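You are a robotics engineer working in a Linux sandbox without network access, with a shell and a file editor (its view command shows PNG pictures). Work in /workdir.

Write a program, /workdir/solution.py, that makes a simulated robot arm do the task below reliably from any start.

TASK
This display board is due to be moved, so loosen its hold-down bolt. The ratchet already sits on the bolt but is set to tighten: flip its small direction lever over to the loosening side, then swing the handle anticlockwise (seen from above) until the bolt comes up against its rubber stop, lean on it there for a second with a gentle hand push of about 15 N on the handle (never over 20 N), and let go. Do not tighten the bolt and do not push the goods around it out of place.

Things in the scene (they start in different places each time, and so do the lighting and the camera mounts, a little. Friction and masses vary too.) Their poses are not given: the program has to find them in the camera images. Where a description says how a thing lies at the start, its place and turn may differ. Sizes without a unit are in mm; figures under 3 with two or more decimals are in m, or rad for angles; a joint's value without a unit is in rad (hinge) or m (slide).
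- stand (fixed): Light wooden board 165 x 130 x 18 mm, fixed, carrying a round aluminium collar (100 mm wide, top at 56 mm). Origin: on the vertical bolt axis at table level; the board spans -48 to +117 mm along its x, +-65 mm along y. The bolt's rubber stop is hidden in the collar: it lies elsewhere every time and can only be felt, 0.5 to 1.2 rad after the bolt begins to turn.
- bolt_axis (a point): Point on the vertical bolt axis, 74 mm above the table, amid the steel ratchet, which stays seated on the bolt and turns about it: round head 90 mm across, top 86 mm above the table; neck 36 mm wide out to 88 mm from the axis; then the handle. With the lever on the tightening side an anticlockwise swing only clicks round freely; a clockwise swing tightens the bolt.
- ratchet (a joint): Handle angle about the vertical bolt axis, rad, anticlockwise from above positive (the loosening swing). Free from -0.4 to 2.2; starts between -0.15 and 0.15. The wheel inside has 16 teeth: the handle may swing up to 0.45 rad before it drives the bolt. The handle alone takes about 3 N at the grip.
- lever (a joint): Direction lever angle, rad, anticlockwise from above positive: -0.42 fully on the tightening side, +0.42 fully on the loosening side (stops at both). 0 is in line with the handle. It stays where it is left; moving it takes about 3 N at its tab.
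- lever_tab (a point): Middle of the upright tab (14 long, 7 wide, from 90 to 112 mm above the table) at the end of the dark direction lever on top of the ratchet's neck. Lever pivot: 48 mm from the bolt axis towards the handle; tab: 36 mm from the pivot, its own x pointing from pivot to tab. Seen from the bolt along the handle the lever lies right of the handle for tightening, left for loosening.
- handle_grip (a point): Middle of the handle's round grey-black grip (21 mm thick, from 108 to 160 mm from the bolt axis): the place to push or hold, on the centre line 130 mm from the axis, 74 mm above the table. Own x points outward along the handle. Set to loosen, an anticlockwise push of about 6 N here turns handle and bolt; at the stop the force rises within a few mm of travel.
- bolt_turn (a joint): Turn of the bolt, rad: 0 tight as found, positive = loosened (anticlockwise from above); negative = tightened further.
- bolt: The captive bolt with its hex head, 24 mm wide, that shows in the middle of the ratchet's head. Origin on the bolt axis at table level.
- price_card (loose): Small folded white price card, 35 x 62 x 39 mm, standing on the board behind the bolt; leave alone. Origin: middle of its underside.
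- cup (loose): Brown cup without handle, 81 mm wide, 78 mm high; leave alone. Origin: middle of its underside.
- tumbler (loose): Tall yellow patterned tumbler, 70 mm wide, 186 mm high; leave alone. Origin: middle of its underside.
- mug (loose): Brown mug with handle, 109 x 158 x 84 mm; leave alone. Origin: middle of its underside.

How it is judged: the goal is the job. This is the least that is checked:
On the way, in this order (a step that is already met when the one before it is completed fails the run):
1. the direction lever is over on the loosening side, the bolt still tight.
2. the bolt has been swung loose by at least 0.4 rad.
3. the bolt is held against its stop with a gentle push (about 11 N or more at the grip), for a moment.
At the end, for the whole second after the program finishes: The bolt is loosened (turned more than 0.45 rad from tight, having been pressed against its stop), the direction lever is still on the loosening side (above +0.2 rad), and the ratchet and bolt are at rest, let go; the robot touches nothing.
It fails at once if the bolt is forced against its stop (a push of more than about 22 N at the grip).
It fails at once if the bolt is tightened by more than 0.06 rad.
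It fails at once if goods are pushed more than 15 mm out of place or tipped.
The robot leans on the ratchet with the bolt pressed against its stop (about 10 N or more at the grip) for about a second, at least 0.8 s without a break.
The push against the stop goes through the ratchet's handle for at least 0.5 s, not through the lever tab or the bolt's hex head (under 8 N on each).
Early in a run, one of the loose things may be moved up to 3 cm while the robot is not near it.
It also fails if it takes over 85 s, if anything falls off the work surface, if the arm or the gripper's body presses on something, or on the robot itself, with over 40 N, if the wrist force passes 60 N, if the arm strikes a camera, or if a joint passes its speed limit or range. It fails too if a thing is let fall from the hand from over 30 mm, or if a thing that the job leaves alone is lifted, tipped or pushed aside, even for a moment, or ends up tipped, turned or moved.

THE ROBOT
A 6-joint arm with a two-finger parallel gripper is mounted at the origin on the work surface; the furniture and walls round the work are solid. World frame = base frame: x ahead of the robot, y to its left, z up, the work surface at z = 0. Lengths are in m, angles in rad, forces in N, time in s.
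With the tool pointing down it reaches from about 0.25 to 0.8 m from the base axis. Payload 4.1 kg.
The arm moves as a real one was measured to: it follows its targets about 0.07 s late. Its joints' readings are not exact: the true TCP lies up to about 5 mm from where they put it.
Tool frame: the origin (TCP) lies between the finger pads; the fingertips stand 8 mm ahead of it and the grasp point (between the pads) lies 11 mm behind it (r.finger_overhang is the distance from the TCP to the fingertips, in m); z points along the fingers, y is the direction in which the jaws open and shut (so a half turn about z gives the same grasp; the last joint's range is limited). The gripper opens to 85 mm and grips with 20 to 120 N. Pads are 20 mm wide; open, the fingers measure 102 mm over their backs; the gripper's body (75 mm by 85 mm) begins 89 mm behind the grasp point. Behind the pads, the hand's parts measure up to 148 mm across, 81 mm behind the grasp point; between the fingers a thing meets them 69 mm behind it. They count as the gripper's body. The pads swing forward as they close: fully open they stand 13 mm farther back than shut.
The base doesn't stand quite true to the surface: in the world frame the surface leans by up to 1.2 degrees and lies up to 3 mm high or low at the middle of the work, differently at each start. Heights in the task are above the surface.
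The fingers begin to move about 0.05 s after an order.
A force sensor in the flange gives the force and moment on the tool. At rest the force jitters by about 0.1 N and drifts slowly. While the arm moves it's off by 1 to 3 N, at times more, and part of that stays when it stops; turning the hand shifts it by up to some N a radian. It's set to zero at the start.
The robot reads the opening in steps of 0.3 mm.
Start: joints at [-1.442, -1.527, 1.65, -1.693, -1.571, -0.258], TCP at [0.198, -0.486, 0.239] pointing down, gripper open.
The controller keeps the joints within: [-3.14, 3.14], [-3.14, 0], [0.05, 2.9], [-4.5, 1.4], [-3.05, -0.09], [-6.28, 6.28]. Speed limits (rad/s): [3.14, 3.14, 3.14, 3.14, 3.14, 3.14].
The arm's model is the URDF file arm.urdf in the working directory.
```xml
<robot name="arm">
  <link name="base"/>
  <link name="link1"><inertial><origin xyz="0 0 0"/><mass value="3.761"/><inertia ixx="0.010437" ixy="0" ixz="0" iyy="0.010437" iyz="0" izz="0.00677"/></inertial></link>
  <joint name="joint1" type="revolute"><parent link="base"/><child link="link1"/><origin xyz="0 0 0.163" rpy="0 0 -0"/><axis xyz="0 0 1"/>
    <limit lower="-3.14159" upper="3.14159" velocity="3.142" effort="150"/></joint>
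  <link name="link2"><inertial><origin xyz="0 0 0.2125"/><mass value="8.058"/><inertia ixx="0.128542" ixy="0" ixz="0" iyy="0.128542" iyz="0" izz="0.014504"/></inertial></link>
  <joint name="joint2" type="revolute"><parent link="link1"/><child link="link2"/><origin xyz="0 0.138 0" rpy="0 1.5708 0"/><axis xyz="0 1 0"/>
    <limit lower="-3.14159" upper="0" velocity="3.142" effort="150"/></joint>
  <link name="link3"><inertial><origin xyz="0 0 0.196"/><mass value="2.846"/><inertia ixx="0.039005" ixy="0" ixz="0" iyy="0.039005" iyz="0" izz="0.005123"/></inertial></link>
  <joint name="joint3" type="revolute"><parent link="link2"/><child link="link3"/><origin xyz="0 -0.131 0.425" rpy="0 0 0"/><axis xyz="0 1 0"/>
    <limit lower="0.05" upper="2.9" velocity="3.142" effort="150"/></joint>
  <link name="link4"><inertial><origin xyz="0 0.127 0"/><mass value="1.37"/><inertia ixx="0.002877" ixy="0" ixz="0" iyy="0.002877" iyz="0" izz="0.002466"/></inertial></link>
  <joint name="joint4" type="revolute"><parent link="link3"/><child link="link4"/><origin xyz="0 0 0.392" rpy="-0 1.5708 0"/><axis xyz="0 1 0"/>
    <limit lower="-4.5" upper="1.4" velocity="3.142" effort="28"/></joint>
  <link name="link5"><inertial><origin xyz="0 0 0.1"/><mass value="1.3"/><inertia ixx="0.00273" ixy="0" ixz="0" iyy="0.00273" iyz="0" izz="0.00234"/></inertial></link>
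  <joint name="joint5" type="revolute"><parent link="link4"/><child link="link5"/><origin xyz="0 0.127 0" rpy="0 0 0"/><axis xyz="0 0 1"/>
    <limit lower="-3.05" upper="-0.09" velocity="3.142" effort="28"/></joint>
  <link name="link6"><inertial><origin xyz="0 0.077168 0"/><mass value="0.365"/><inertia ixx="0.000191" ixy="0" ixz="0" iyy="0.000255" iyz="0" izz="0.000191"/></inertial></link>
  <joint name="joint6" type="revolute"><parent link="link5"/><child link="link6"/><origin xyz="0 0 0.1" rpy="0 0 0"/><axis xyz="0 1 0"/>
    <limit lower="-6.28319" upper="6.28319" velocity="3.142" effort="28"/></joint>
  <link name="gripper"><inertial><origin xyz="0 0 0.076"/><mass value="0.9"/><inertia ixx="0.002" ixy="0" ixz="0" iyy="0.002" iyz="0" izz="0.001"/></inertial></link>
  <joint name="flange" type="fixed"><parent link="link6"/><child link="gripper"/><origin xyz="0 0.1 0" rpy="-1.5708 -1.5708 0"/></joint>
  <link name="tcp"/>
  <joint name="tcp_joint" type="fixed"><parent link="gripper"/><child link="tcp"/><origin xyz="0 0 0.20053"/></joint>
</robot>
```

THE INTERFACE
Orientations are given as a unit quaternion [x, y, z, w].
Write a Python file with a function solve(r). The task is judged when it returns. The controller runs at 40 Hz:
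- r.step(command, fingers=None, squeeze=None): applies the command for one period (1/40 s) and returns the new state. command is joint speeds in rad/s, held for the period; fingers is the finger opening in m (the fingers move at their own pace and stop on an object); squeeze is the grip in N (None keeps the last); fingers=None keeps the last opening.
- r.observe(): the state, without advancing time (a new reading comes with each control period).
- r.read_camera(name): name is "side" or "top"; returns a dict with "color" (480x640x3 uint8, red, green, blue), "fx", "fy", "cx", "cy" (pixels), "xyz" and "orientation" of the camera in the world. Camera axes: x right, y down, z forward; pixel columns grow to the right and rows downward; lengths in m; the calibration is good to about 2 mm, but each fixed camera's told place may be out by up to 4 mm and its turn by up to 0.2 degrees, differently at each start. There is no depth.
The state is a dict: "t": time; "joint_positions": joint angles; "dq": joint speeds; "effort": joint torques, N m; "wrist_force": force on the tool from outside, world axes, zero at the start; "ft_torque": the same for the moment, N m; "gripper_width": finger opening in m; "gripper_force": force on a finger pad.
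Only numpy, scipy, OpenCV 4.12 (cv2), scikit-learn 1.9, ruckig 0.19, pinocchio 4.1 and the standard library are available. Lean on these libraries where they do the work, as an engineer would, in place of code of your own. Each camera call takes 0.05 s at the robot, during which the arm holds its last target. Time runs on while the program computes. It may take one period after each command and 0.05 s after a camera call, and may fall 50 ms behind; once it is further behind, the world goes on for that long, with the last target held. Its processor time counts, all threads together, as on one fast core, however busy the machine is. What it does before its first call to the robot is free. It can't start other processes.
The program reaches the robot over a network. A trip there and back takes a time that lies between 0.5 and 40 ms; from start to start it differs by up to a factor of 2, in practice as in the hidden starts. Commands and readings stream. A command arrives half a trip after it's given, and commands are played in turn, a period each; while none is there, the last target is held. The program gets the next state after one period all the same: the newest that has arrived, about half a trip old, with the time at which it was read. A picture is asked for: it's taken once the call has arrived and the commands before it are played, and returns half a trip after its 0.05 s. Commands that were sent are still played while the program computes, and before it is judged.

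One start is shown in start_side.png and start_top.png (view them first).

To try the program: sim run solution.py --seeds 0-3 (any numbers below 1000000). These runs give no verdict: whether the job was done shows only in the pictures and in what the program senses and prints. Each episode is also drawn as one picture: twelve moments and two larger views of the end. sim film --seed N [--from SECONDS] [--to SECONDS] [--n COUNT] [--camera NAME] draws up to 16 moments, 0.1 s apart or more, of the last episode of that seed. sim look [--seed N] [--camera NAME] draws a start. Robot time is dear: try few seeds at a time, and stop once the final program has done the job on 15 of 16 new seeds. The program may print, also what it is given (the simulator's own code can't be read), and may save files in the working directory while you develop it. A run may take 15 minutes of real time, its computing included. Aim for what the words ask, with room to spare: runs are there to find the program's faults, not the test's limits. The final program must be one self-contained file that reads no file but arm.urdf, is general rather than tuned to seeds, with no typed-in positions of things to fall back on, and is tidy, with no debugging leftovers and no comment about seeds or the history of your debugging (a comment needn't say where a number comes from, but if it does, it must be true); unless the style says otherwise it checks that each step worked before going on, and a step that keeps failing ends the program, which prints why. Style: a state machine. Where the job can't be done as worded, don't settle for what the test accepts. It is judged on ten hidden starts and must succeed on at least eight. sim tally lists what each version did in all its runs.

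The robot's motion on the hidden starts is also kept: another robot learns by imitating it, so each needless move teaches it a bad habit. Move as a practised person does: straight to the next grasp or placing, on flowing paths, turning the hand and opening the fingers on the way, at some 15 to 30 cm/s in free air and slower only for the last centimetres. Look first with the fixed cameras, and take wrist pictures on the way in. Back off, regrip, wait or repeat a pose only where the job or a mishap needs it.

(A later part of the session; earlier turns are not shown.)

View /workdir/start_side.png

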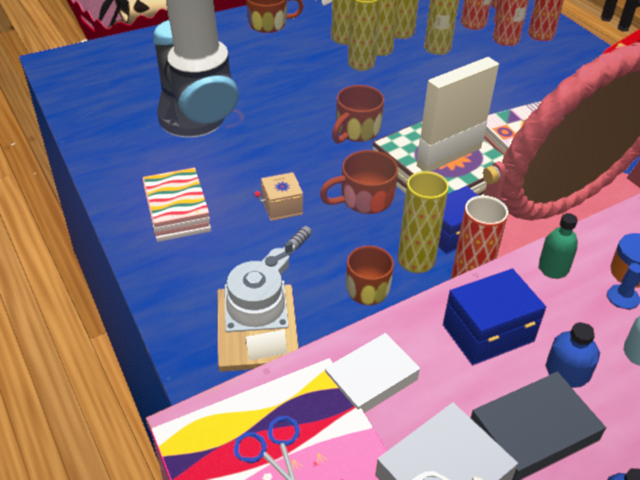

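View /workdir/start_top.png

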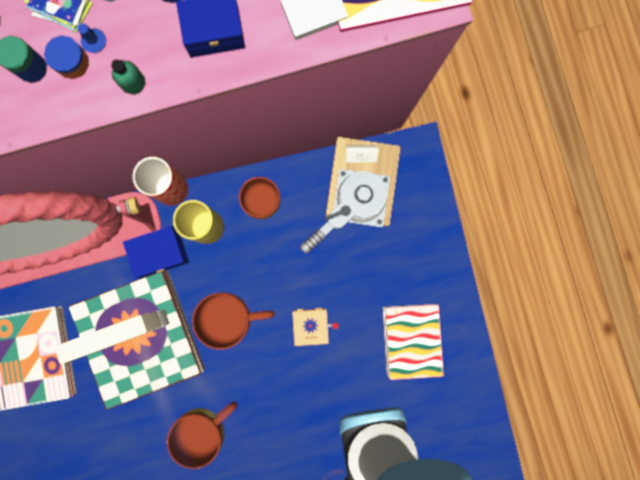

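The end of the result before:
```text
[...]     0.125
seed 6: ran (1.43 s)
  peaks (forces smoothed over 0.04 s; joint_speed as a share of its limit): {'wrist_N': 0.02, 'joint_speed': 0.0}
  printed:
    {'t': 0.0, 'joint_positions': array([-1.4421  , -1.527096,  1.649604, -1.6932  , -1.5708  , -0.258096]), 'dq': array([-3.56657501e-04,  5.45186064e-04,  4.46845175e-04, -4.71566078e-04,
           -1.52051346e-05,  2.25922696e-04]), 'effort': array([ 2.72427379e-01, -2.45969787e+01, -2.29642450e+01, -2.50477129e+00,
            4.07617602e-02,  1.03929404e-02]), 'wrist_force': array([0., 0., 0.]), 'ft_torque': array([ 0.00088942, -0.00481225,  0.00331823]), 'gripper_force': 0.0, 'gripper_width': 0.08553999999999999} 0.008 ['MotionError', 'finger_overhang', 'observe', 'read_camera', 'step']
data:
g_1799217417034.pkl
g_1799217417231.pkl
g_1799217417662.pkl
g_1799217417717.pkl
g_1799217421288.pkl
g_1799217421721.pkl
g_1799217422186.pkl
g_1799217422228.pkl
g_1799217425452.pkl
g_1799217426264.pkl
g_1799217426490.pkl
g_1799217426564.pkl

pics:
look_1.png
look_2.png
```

```bash
cd /workdir; cat > dev/mont.py <<'E'
import pickle,glob,cv2,numpy as np
from scipy.spatial.transform import Rotation as R
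def proj(c,P):
    p=(np.atleast_2d(P)-c['xyz'])@R.from_quat(c['orientation']).as_matrix()
    return np.c_[c['fx']*p[:,0]/p[:,2]+c['cx'],c['fy']*p[:,1]/p[:,2]+c['cy']]
fs=sorted(glob.glob('data/g_*.pkl'))
for n in('top','side'):
    T=[]
    for f in fs:
        c=pickle.load(open(f,'rb'))[n]
        u,v=proj(c,[0.52,0.03,0.07])[0].astype(int)
        h=80 if n=='top' else 90
        T.append(cv2.resize(c['color'][v-h:v+h,u-h:u+h,::-1],(480,480),interpolation=cv2.INTER_CUBIC))
    cv2.imwrite(f'pics/m_{n}.png',np.vstack([np.hstack(T[i:i+4]) for i in(0,4,8)]))
E
python dev/mont.py
```

View /workdir/pics/m_top.png

View /workdir/pics/m_side.png

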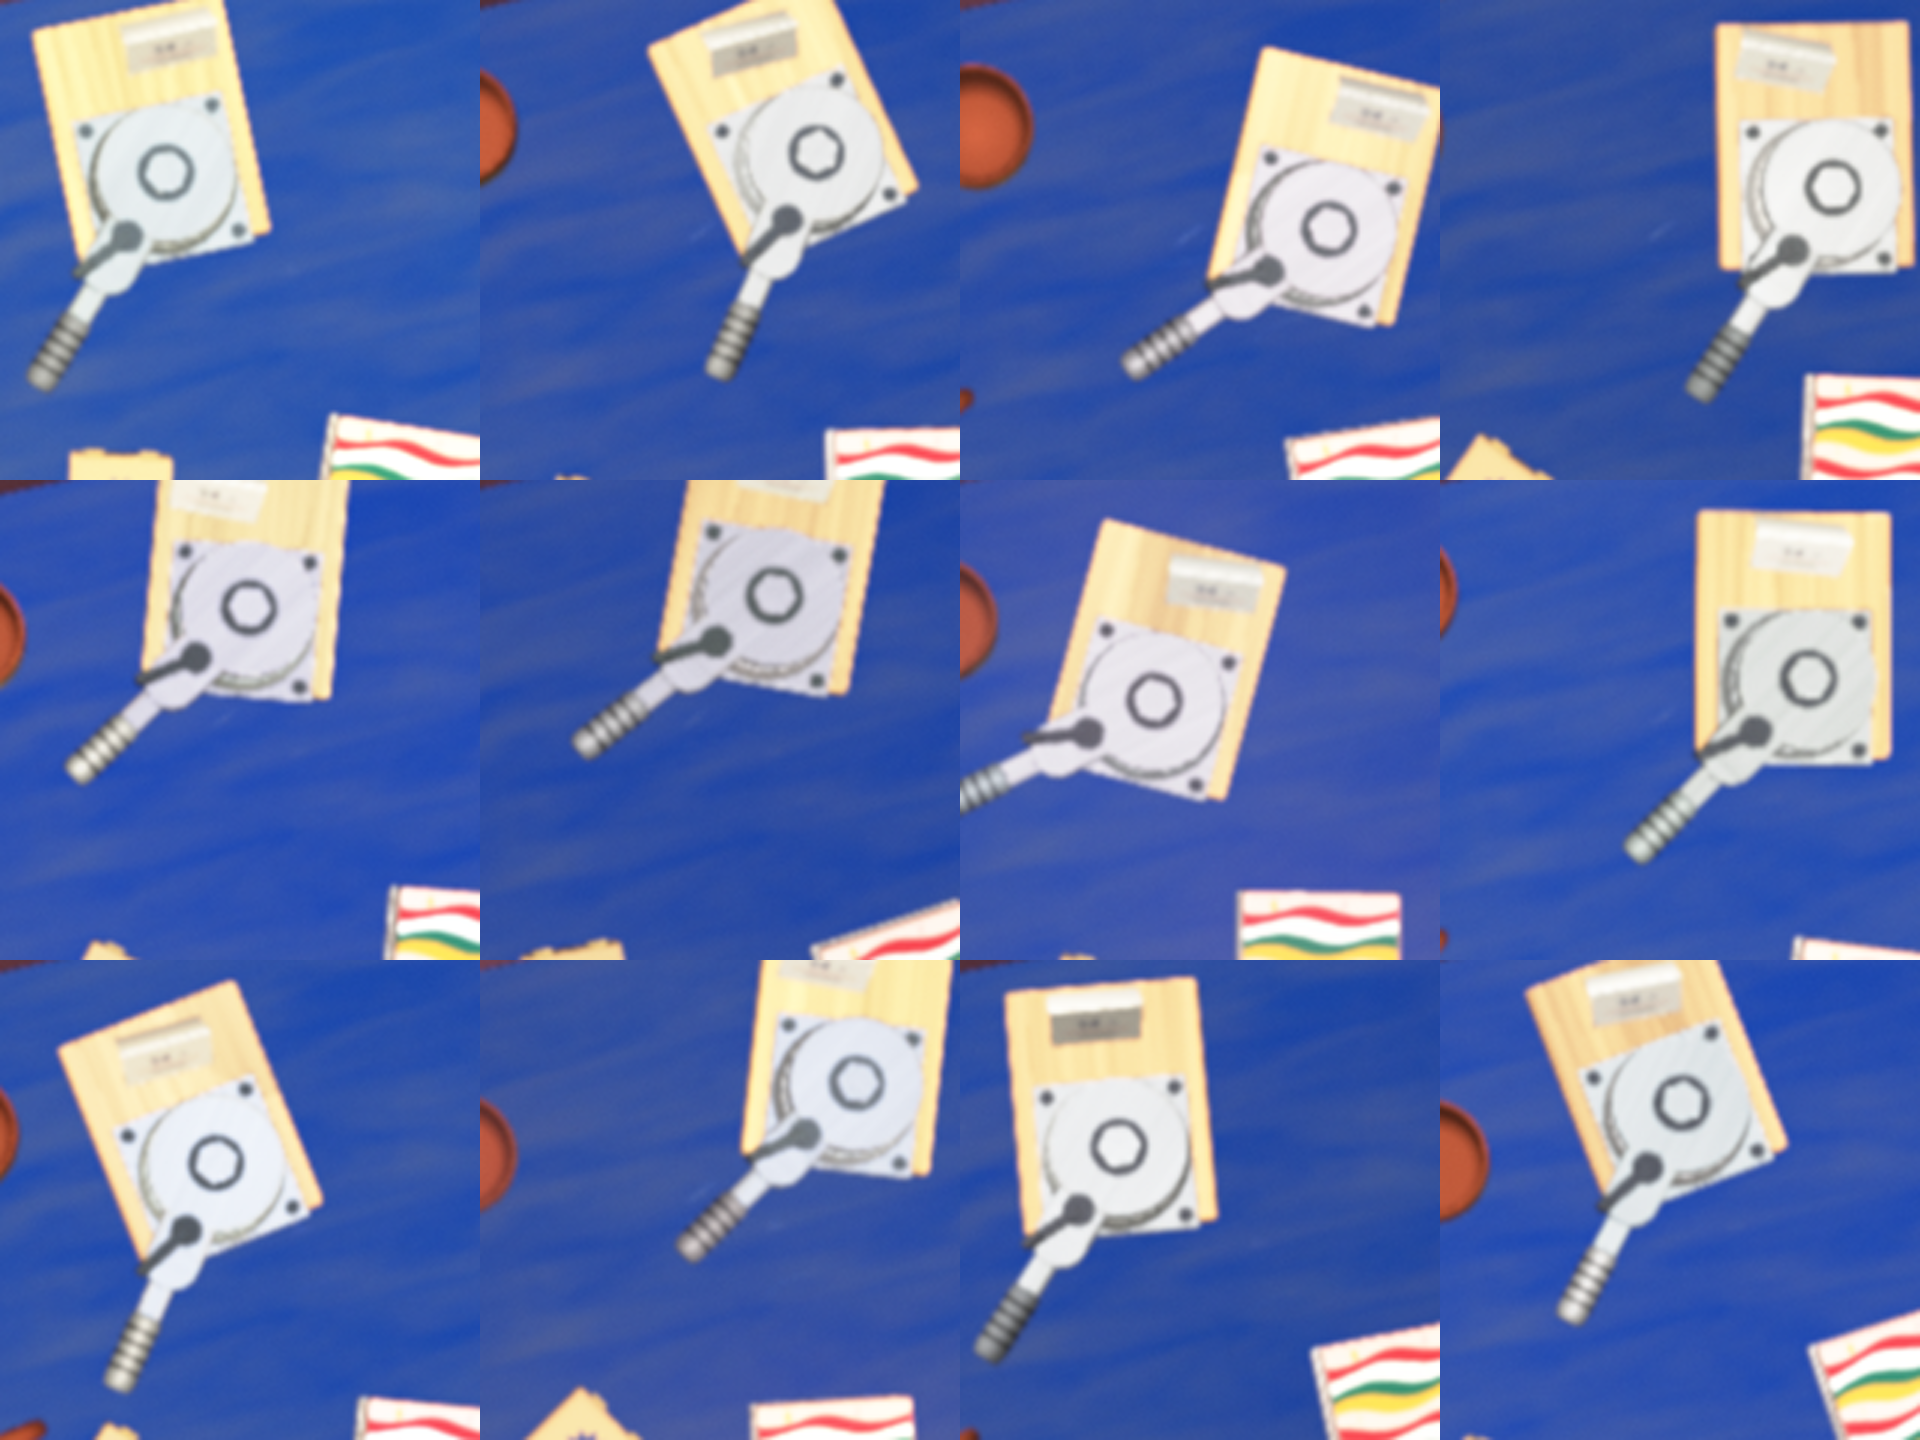

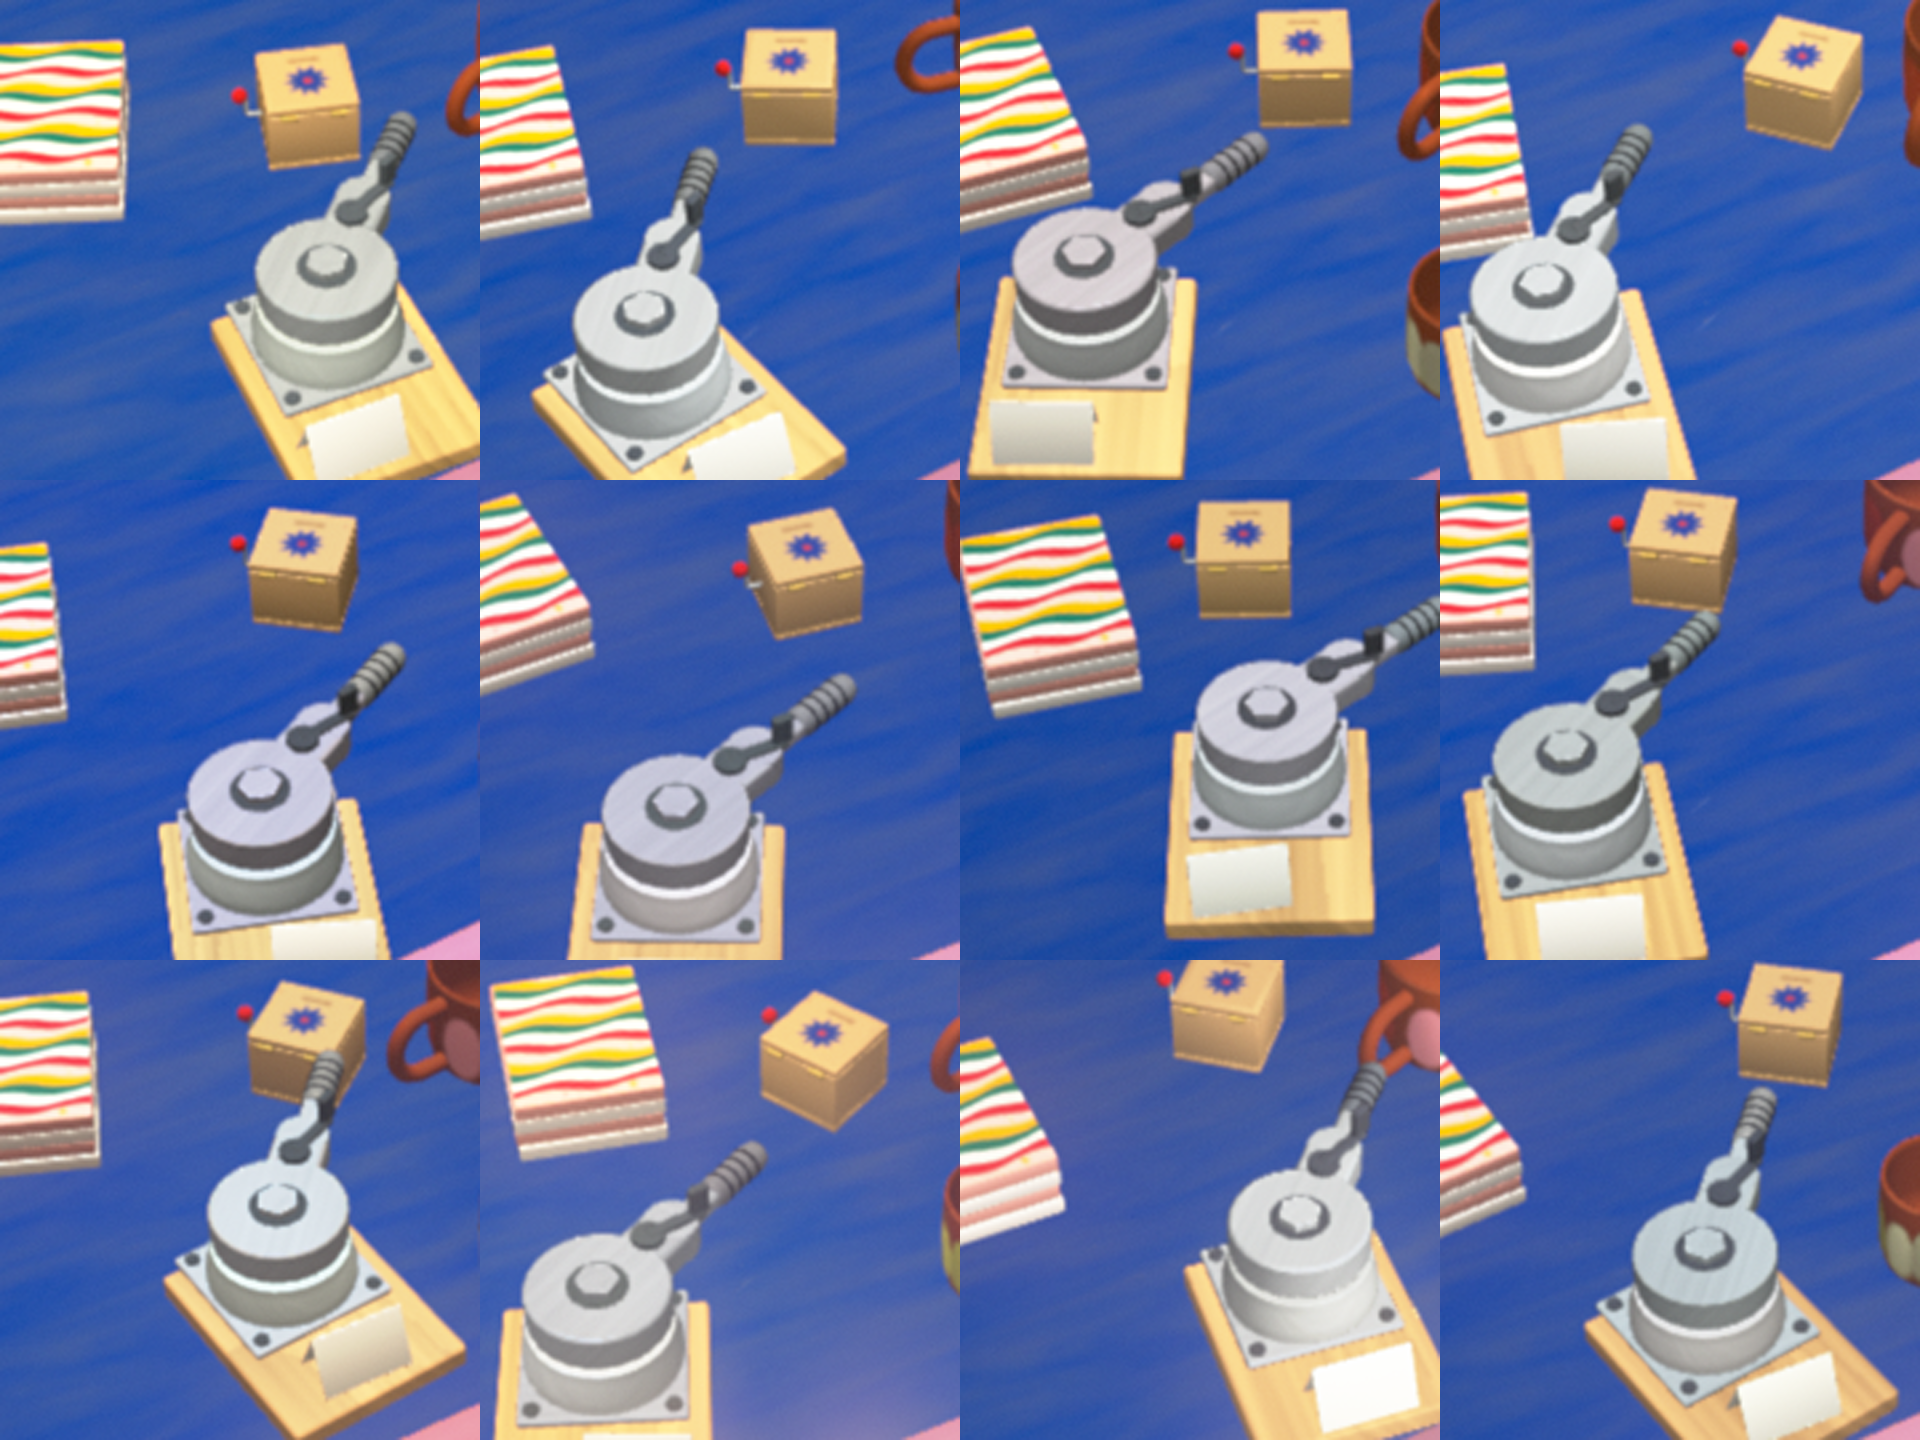

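```bash
cd /workdir; cat > dev/rect.py <<'E'
import pickle,glob,cv2,numpy as np
from scipy.spatial.transform import Rotation as R
def proj(c,P):
    p=(P-c['xyz'])@R.from_quat(c['orientation']).as_matrix()
    return np.stack([c['fx']*p[...,0]/p[...,2]+c['cx'],c['fy']*p[...,1]/p[...,2]+c['cy']],-1)
def rect(c,X,Y,z):
    uv=proj(c,np.stack([X,Y,X*0+z],-1)).astype(np.float32)
    return cv2.remap(c['color'],uv[...,0],uv[...,1],cv2.INTER_CUBIC)
fs=sorted(glob.glob('data/g_*.pkl'))
A={'top':[],'side':[]};W=[]
for f in fs:
    d=pickle.load(open(f,'rb'))
    X,Y=np.meshgrid(np.arange(.3,.75,.001),np.arange(-.2,.25,.001))
    u=np.arange(-40,41);rr=np.hypot(*np.meshgrid(u,u));t=cv2.GaussianBlur(((rr<12.5)|(rr>17.5)).astype(np.float32),(0,0),1.5)
    C={}
    for n in A:
        g=rect(d[n],X,Y,.087).mean(2).astype(np.float32)
        m=cv2.matchTemplate(g,t,cv2.TM_CCOEFF_NORMED);i,j=np.unravel_index(m.argmax(),m.shape)
        C[n]=np.array([X[i+40,j+40],Y[i+40,j+40]]);print(n,C[n].round(3),m.max().round(2),end=' ')
    th,r=np.meshgrid(np.arange(1.5,4,.005),np.arange(.1,.15,.002));c=C['top']
    p=rect(d['top'],c[0]+r*np.cos(th),c[1]+r*np.sin(th),.076).astype(float)
    s=((p.max(2)-p.min(2))<35).mean(0);s=np.convolve(s,np.ones(31)/31,'same');a=th[0,s.argmax()];print(a.round(3))
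    U,V=np.meshgrid(np.arange(-.06,.18,.00025),np.arange(.06,-.06,-.00025))
    for n in A:
        c=C[n];A[n].append(rect(d[n],c[0]+U*np.cos(a)-V*np.sin(a),c[1]+U*np.sin(a)+V*np.cos(a),.087))
    Y,X=np.meshgrid(np.arange(.42,-.22,-.00133)[:480],np.arange(.78,.1,-.00133)[:480])
    im=rect(d['top'],X,Y,.06);c=C['top'];px=lambda x,y:(int((.42-y)/.00133),int((.78-x)/.00133))
    for b in np.arange(-.3,1.7,.05): cv2.circle(im,px(c[0]+.145*np.cos(a+b),c[1]+.145*np.sin(a+b)),2,(0,255,0),-1)
    W.append(im)
im=np.vstack([np.hstack([np.mean(A['top'],0),A['top'][2]]),np.hstack([A['side'][1],A['side'][2]])]).astype(np.uint8)
im[::40,::4]=(255,0,0);im[::4,::40]=(255,0,0)
cv2.imwrite('pics/r.png',im[...,::-1])
cv2.imwrite('pics/w.png',np.vstack([np.hstack(W[i:i+4]) for i in(0,4,8)])[...,::-1])
E
python dev/rect.py
```

View /workdir/pics/r.png

View /workdir/pics/w.png

```text
top [0.565 0.08 ] 0.73 side [0.57  0.075] 0.45 2.575
top [ 0.577 -0.033] 0.78 side [ 0.583 -0.032] 0.45 2.695
top [ 0.526 -0.051] 0.71 side [0.475 0.189] 0.46 2.165
top [ 0.556 -0.066] 0.71 side [ 0.55  -0.063] 0.47 2.57
top [0.595 0.026] 0.67 side [0.596 0.025] 0.43 2.315
top [ 0.6   -0.005] 0.72 side [ 0.601 -0.012] 0.45 2.21
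top [0.533 0.063] 0.79 side [0.535 0.069] 0.47 2.055
top [ 0.545 -0.05 ] 0.64 side [0.434 0.187] 0.42 2.335
top [0.545 0.048] 0.79 side [0.545 0.049] 0.45 2.7
top [ 0.595 -0.059] 0.66 side [ 0.593 -0.057] 0.44 2.325
top [0.555 0.085] 0.69 side [0.564 0.084] 0.47 2.585
top [0.585 0.033] 0.79 side [0.582 0.031] 0.48 2.67
```

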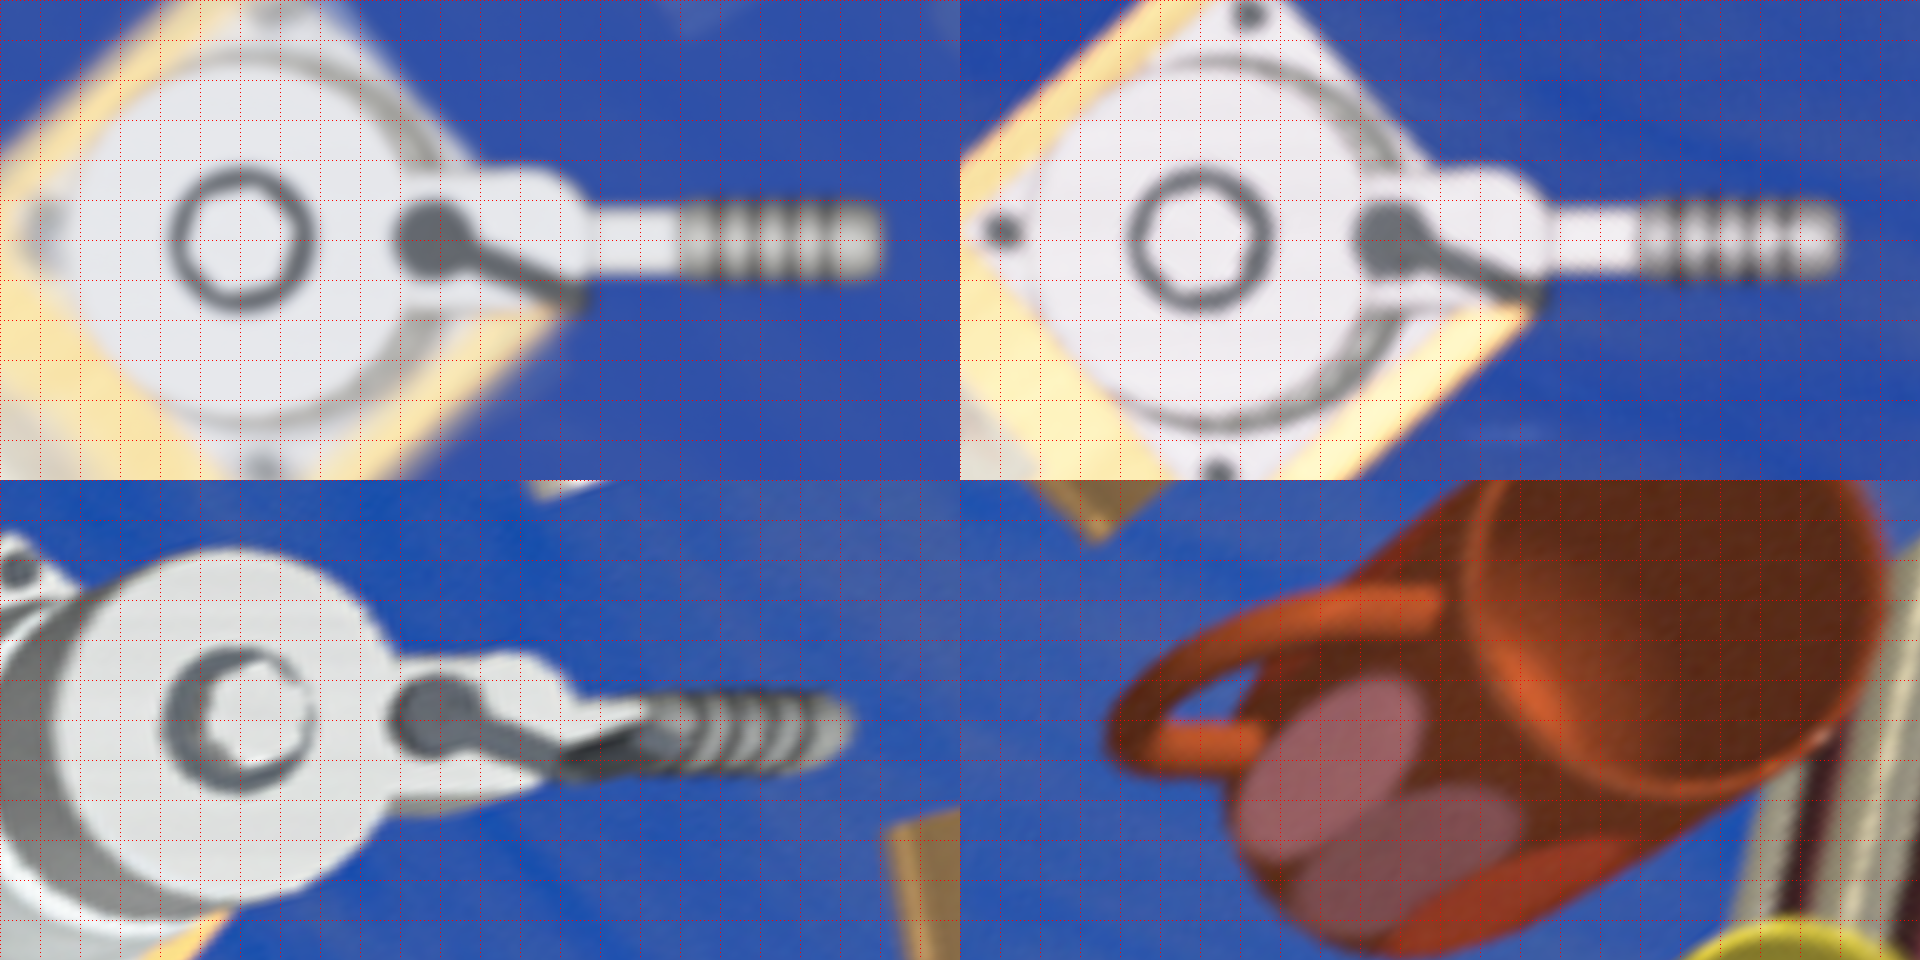

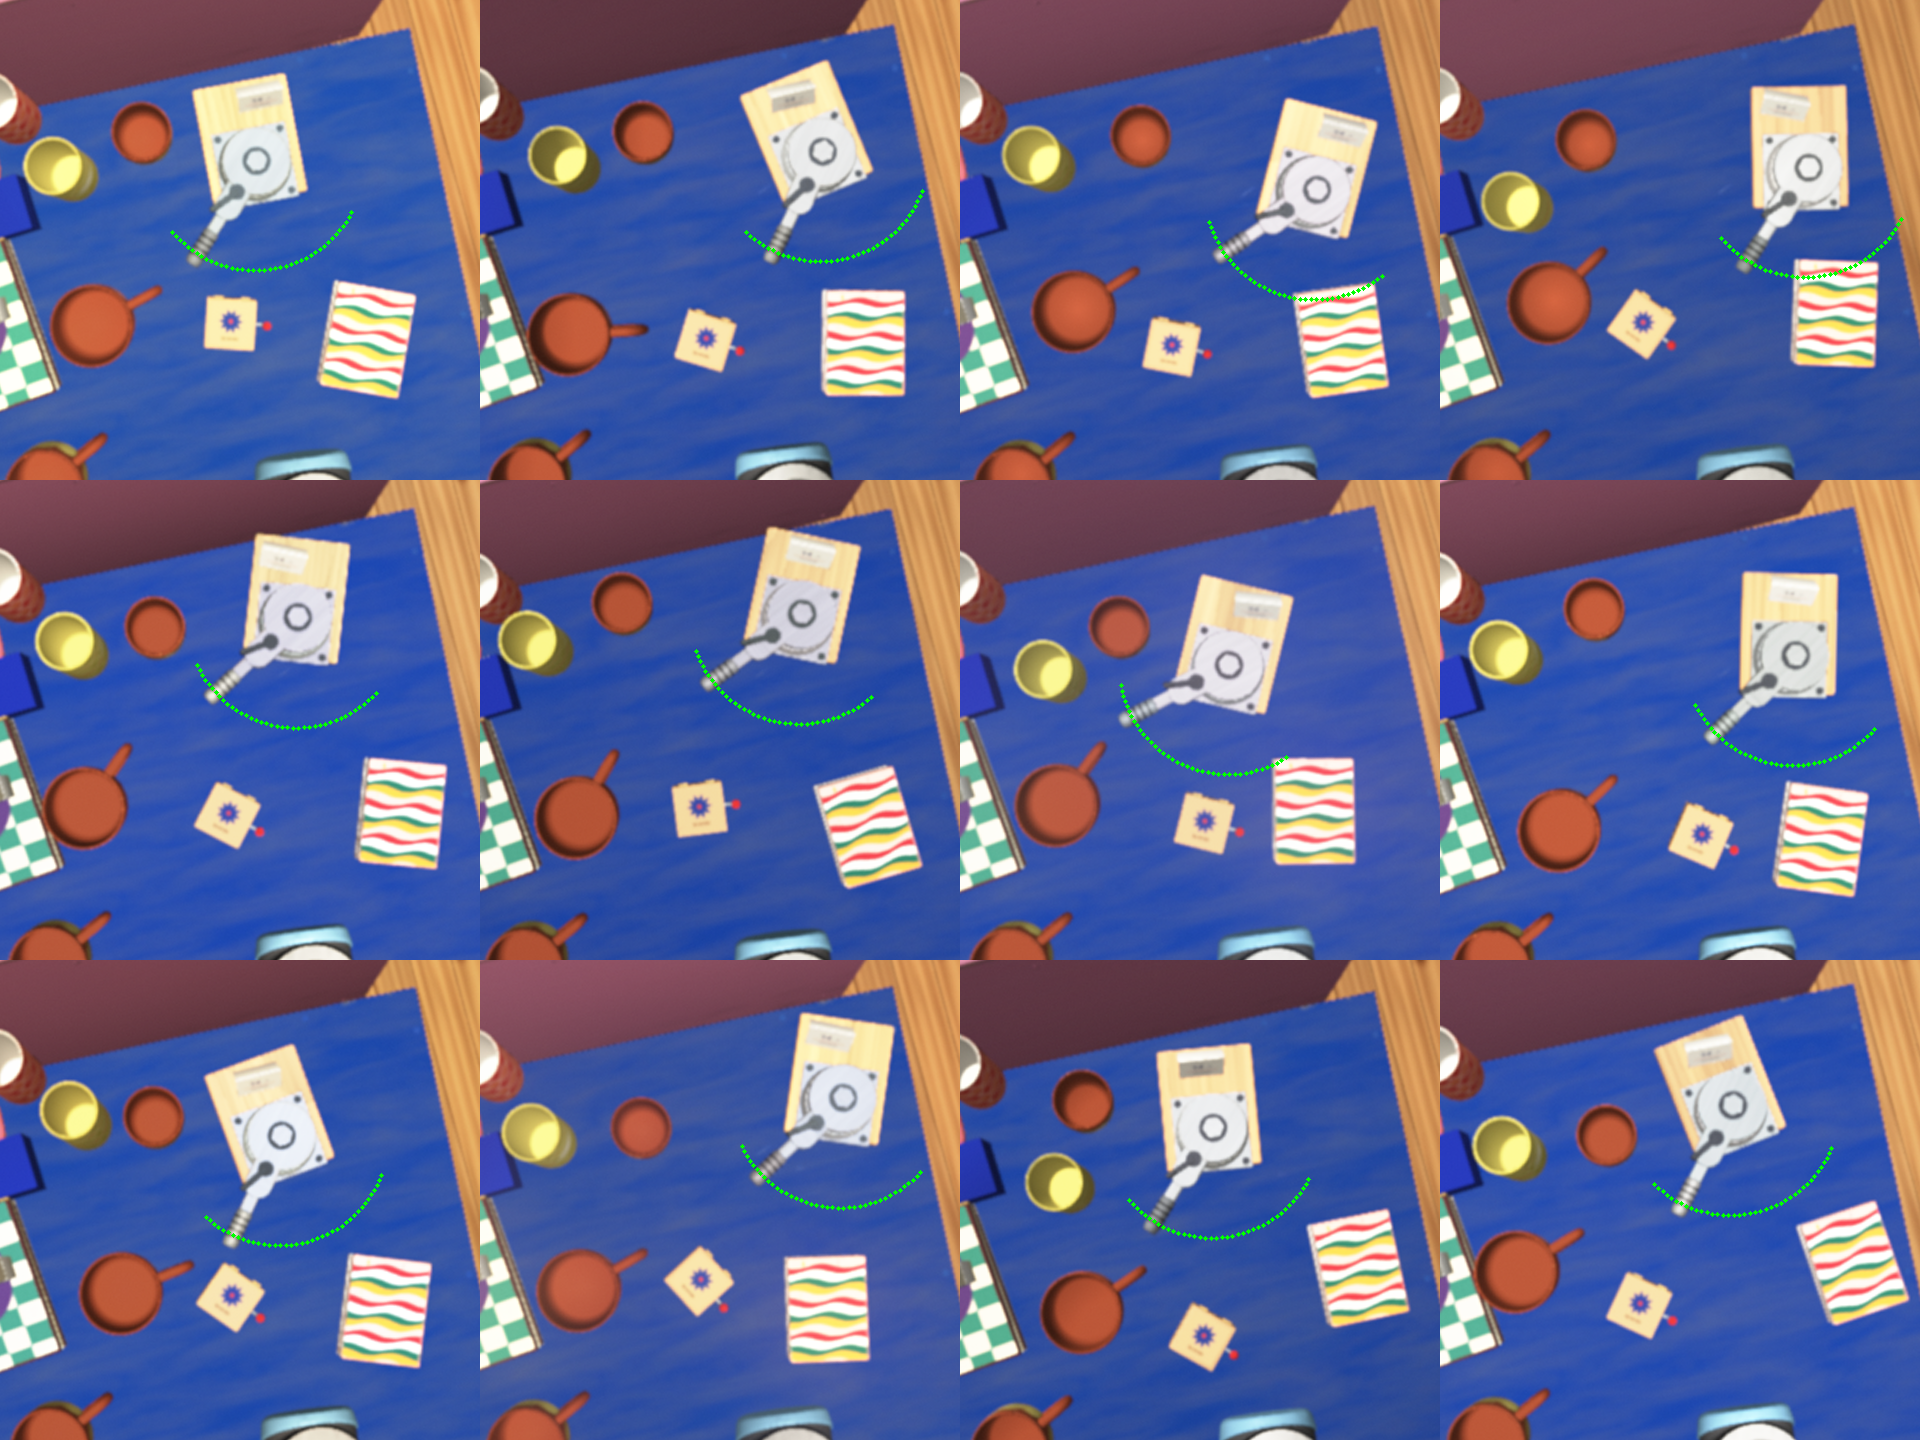

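```bash
cd /workdir; cat > solution.py <<'E'
"""Loosen the display board's hold-down bolt with the ratchet that sits on it.

The shut fingers are used as one fingertip: they flick the direction lever over,
move out behind the grip and push the handle round until the stop is felt.
The hand keeps its orientation from the lever on, as turning it shifts the force reading.

Ratchet frame: origin on the bolt axis at table level, u out along the handle,
v anticlockwise, z up. Units are m, rad, N and s.
"""
from dataclasses import dataclass, replace

import cv2
import numpy as np
import pinocchio as pin
import ruckig
from scipy.interpolate import BSpline
from scipy.optimize import minimize
from scipy.spatial.transform import Rotation

DT = 1 / 40
UP = np.array([0.0, 0.0, 1.0])

# The ratchet
HEAD_RADIUS, HEAD_TOP = 0.045, 0.086
RING_INNER, RING_OUTER = 0.013, 0.018        # dark ring round the hex head
NECK_RADIUS, NECK_END = 0.018, 0.088
PIVOT_U, PIVOT_RADIUS, LEVER_TOP = 0.048, 0.010, 0.090
LEVER_LENGTH, LEVER_THROW = 0.036, 0.42
TAB_HALF_LENGTH, TAB_HALF_WIDTH = 0.007, 0.0035
GRIP_U, GRIP_RADIUS, GRIP_Z = 0.130, 0.0105, 0.074
LEAST_SWING, MOST_SWING = 0.5, 1.65          # handle travel up to the stop
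#PARAMS

class StepFailed(Exception):
    """A step cannot be completed; the message says why."""


def heading(angle):
    return np.array([np.cos(angle), np.sin(angle), 0.0])


@dataclass(frozen=True)
class Ratchet:
    origin: np.ndarray
    angle: float        # of the handle, in the world

    @property
    def outward(self):
        return heading(self.angle)

    @property
    def forward(self):
        return heading(self.angle + np.pi / 2)

    def to_world(self, points):
        return self.origin + np.asarray(points) @ np.array([self.outward, self.forward, UP])


# ---------------------------------------------------------------- seeing

class Picture:
    """A camera picture, read at world points. Its value is the weakest colour
    channel: high on steel, low on dark parts and on coloured surroundings."""

    def __init__(self, shot):
        self.position = np.asarray(shot["xyz"])
        self.axes = Rotation.from_quat(shot["orientation"]).as_matrix()
        self.focal = np.array([shot["fx"], shot["fy"]])
        self.centre = np.array([shot["cx"], shot["cy"]])
        self.image = np.minimum.reduce(cv2.split(shot["color"])).astype(np.float32)

    def sample(self, points):
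        """Values at an array of world points of shape (rows, columns, 3)."""
        p = (points - self.position) @ self.axes
        pixels = (p[..., :2] / p[..., 2:] * self.focal + self.centre).astype(np.float32)
        return cv2.remap(self.image, pixels, None, cv2.INTER_LINEAR)

    def contrast(self, ratchets, edges):
        """Mean light-to-dark step over the model edges, for each ratchet pose."""
        values = self.sample(np.array([r.to_world(edges.reshape(-1, 3)) for r in ratchets]))
        return (values[:, 0::2] - values[:, 1::2]).mean(axis=1)


def edge_pairs(xy, towards_light, z):
    """Points just on the light side and just on the dark side of an edge."""
    step = 0.0018 * towards_light
    pairs = np.stack([xy + step, xy - step], axis=1)
    return np.dstack([pairs, np.full(pairs.shape[:2], z)])


def arc_edges(u, radius, z, light_inside, span=(0, 2 * np.pi)):
    angles = np.linspace(*span, int((span[1] - span[0]) * radius / 0.002), endpoint=False)
    normals = np.c_[np.cos(angles), np.sin(angles)]
    return edge_pairs([u, 0] + radius * normals, -normals if light_inside else normals, z)


def bar_edges(u, angle, span, half_width, z, light_inside):
    along, across = heading(angle)[:2], heading(angle + np.pi / 2)[:2]
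    line = [u, 0] + np.arange(*span, 0.002)[:, None] * along
    sign = -1 if light_inside else 1
    return np.vstack([edge_pairs(line + side * half_width * across, sign * side * across, z)
                      for side in (-1, 1)])


def lever_edges(angle):
    return bar_edges(PIVOT_U, angle, (0.012, 0.030), TAB_HALF_WIDTH, LEVER_TOP, False)


BODY_EDGES = np.vstack([
    arc_edges(0, RING_OUTER, HEAD_TOP + 0.001, False),
    arc_edges(0, HEAD_RADIUS, HEAD_TOP, True, (0.5, 2 * np.pi - 0.5)),
    arc_edges(PIVOT_U, PIVOT_RADIUS, LEVER_TOP, False, (0.9, 2 * np.pi - 0.9)),
    bar_edges(0, 0, (0.046, NECK_END - NECK_RADIUS), NECK_RADIUS, HEAD_TOP, True),
    bar_edges(0, 0, (0.092, 0.108), 0.008, GRIP_Z, True),
    bar_edges(0, 0, (0.110, 0.156), GRIP_RADIUS, GRIP_Z, True)])


def best_of(picture, ratchets):
    return ratchets[int(np.argmax(picture.contrast(ratchets, BODY_EDGES)))]


def refine(picture, ratchet):
    """Fit place and handle angle to one picture; returns the fit and its contrast."""
    def moved(x):
        return Ratchet(ratchet.origin + [x[0], x[1], 0], ratchet.angle + x[2] / GRIP_U)

    fit = minimize(lambda x: -picture.contrast([moved(x)], BODY_EDGES)[0], np.zeros(3),
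                   method="Nelder-Mead",
                   options=dict(initial_simplex=0.0015 * np.eye(4, 3, -1), xatol=1e-4, fatol=0.1))
    return moved(fit.x), -fit.fun


def ring_candidates(top, count=4):
    """Places within the arm's reach that look most like the ring round the bolt."""
    cell, half = 0.002, 14
    x, y = np.meshgrid(np.arange(0.2, 0.85, cell), np.arange(-0.6, 0.6, cell))
    plan = top.sample(np.dstack([x, y, np.full_like(x, HEAD_TOP)]))
    radius = cell * np.hypot(*np.mgrid[-half:half + 1, -half:half + 1])
    ring = ((radius < RING_INNER) | (radius > RING_OUTER)).astype(np.float32)
    match = cv2.matchTemplate(plan, cv2.GaussianBlur(ring, (0, 0), 0.8), cv2.TM_CCOEFF_NORMED)
    for _ in range(count):
        column, row = cv2.minMaxLoc(match)[3]
        cv2.circle(match, (column, row), half, -1, -1)
        yield np.array([x[0, column + half], y[row + half, 0], 0.0])


def triangulate(sightings):
    """Bolt origin from (picture, fit) pairs and from the table lying near z = 0."""
    ray_sigma, table_sigma = 0.003, 0.003
    rows, values = [UP[None] / table_sigma], [[0.0]]
    for picture, fit in sightings:
        ray = fit.origin + HEAD_TOP * UP - picture.position
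        across = (np.eye(3) - np.outer(ray, ray) / (ray @ ray)) / ray_sigma
        rows.append(across)
        values.append(across @ fit.origin)
    return np.linalg.lstsq(np.vstack(rows), np.concatenate(values), rcond=None)[0]


def find_ratchet(top, side):
    """The ratchet's pose, and its pose as the side camera alone sees it; None if not found."""
    turns = np.arange(0, 2 * np.pi, 0.04)
    guess = best_of(top, [Ratchet(origin, a) for origin in ring_candidates(top) for a in turns])
    from_top, top_contrast = refine(top, guess)
    shifts = np.arange(-0.021, 0.022, 0.002)
    guess = best_of(side, [replace(from_top, origin=from_top.origin + [dx, dy, 0])
                           for dx in shifts for dy in shifts])
    from_side, side_contrast = refine(side, guess)
    print("DBG", top_contrast, side_contrast, (from_side.origin-from_top.origin).round(4), from_side.angle-from_top.angle)
    if min(top_contrast, side_contrast) < MIN_CONTRAST:
        return None
    origin = triangulate([(top, from_top), (side, from_side)])
    return Ratchet(origin, from_top.angle), replace(from_side, angle=from_top.angle)


def read_lever(picture, ratchet):
    """The lever's angle, or None if the lever does not show."""
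    angles = np.linspace(-0.55, 0.55, 45)
    scores = [picture.contrast([ratchet], lever_edges(a))[0] for a in angles]
    print("DBG lever", max(scores), angles[int(np.argmax(scores))])
    return angles[int(np.argmax(scores))] if max(scores) > MIN_CONTRAST else None

MIN_CONTRAST=15
E
cat > dev/vis.py <<'E'
import sys;sys.path.insert(0,'.')
from solution import *
import pickle,glob,time
T=[]
for f in sorted(glob.glob('data/g_*.pkl')):
    d=pickle.load(open(f,'rb'));t=time.process_time()
    top,side=Picture(d['top']),Picture(d['side'])
    r,s=find_ratchet(top,side);t=time.process_time()-t
    print(r.origin.round(4),round(r.angle,3),read_lever(side,s),round(t,3))
    p=(s.to_world(BODY_EDGES.mean(1))-side.position)@side.axes;uv=p[:,:2]/p[:,2:]*side.focal+side.centre
    u,v=uv.mean(0).astype(int);im=cv2.resize(d['side']['color'][v-48:v+48,u-48:u+48,::-1],(480,480),interpolation=cv2.INTER_CUBIC)
    for a in (uv-[u-48,v-48]+.5)*5: cv2.circle(im,tuple(a.astype(int)),1,(0,0,255),-1)
    T.append(im)
cv2.imwrite('pics/v.png',np.vstack([np.hstack(T[i:i+4]) for i in(0,4,8)]))
E
python dev/vis.py
```

View /workdir/pics/v.png

```text
DBG 49.95108413696289 67.15320587158203 [ 0.0065 -0.0051  0.    ] 0.007504684766303615
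DBG lever 49.435005 -0.35000000000000003
[ 0.5663  0.0779 -0.0019] 2.578 -0.35000000000000003 0.083
DBG 50.52307891845703 76.64471435546875 [0.0081 0.0002 0.    ] 0.0021652923140673686
DBG lever 72.99262 -0.35000000000000003
[ 0.5786 -0.0319 -0.0021] 2.698 -0.35000000000000003 0.064
DBG 50.42457580566406 61.082557678222656 [0.0058 0.004  0.    ] -0.014451707568907679
DBG lever 56.65175 -0.42500000000000004
[ 0.5276 -0.0489 -0.0012] 2.168 -0.42500000000000004 0.07
DBG 52.79682540893555 70.26360321044922 [-0.0027  0.0032  0.    ] 0.014074881599073219
DBG lever 63.73443 -0.375
[ 0.5546 -0.0643  0.0009] 2.568 -0.375 0.062
DBG 53.21808624267578 70.7427978515625 [ 0.0037 -0.0011  0.    ] 0.030638665919555663
DBG lever 60.8846 -0.275
[ 0.5957  0.0253 -0.001 ] 2.309 -0.275 0.06
DBG 47.3880615234375 60.32267379760742 [ 0.0035 -0.0076  0.    ] 0.019968339799063095
DBG lever 47.880695 -0.35000000000000003
[ 0.6008 -0.0087 -0.0014] 2.209 -0.35000000000000003 0.059
DBG 49.52751541137695 62.78771209716797 [0.0034 0.0051 0.    ] -0.0009910736007059384
DBG lever 54.96099 -0.35000000000000003
[ 5.34e-01  6.65e-02 -5.00e-04] 2.052 -0.35000000000000003 0.061
DBG 53.851539611816406 65.30976867675781 [0.0022 0.0021 0.    ] 0.011940087300911895
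DBG lever 53.169975 -0.35000000000000003
[ 5.459e-01 -4.820e-02 -4.000e-04] 2.343 -0.35000000000000003 0.067
DBG 56.29487609863281 74.97284698486328 [0.0022 0.001  0.    ] -0.0012479866930017458
DBG lever 66.836586 -0.4
[ 5.455e-01  4.840e-02 -5.000e-04] 2.697 -0.4 0.058
DBG 45.07970428466797 52.437232971191406 [0.0009 0.0019 0.    ] 0.008094912042097668
DBG lever 44.72591 -0.35000000000000003
[ 5.944e-01 -5.810e-02 -1.000e-04] 2.32 -0.35000000000000003 0.062
DBG 53.939659118652344 59.015625 [ 0.0101 -0.0022  0.    ] 0.0002990475776329937
DBG lever 58.45589 -0.35000000000000003
[ 0.5577  0.0847 -0.0027] 2.582 -0.35000000000000003 0.062
DBG 57.14079284667969 68.09857177734375 [-0.0016 -0.0022  0.    ] 0.007499238865632751
DBG lever 58.59218 -0.32500000000000007
[5.842e-01 3.200e-02 2.000e-04] 2.671 -0.32500000000000007 0.065
```

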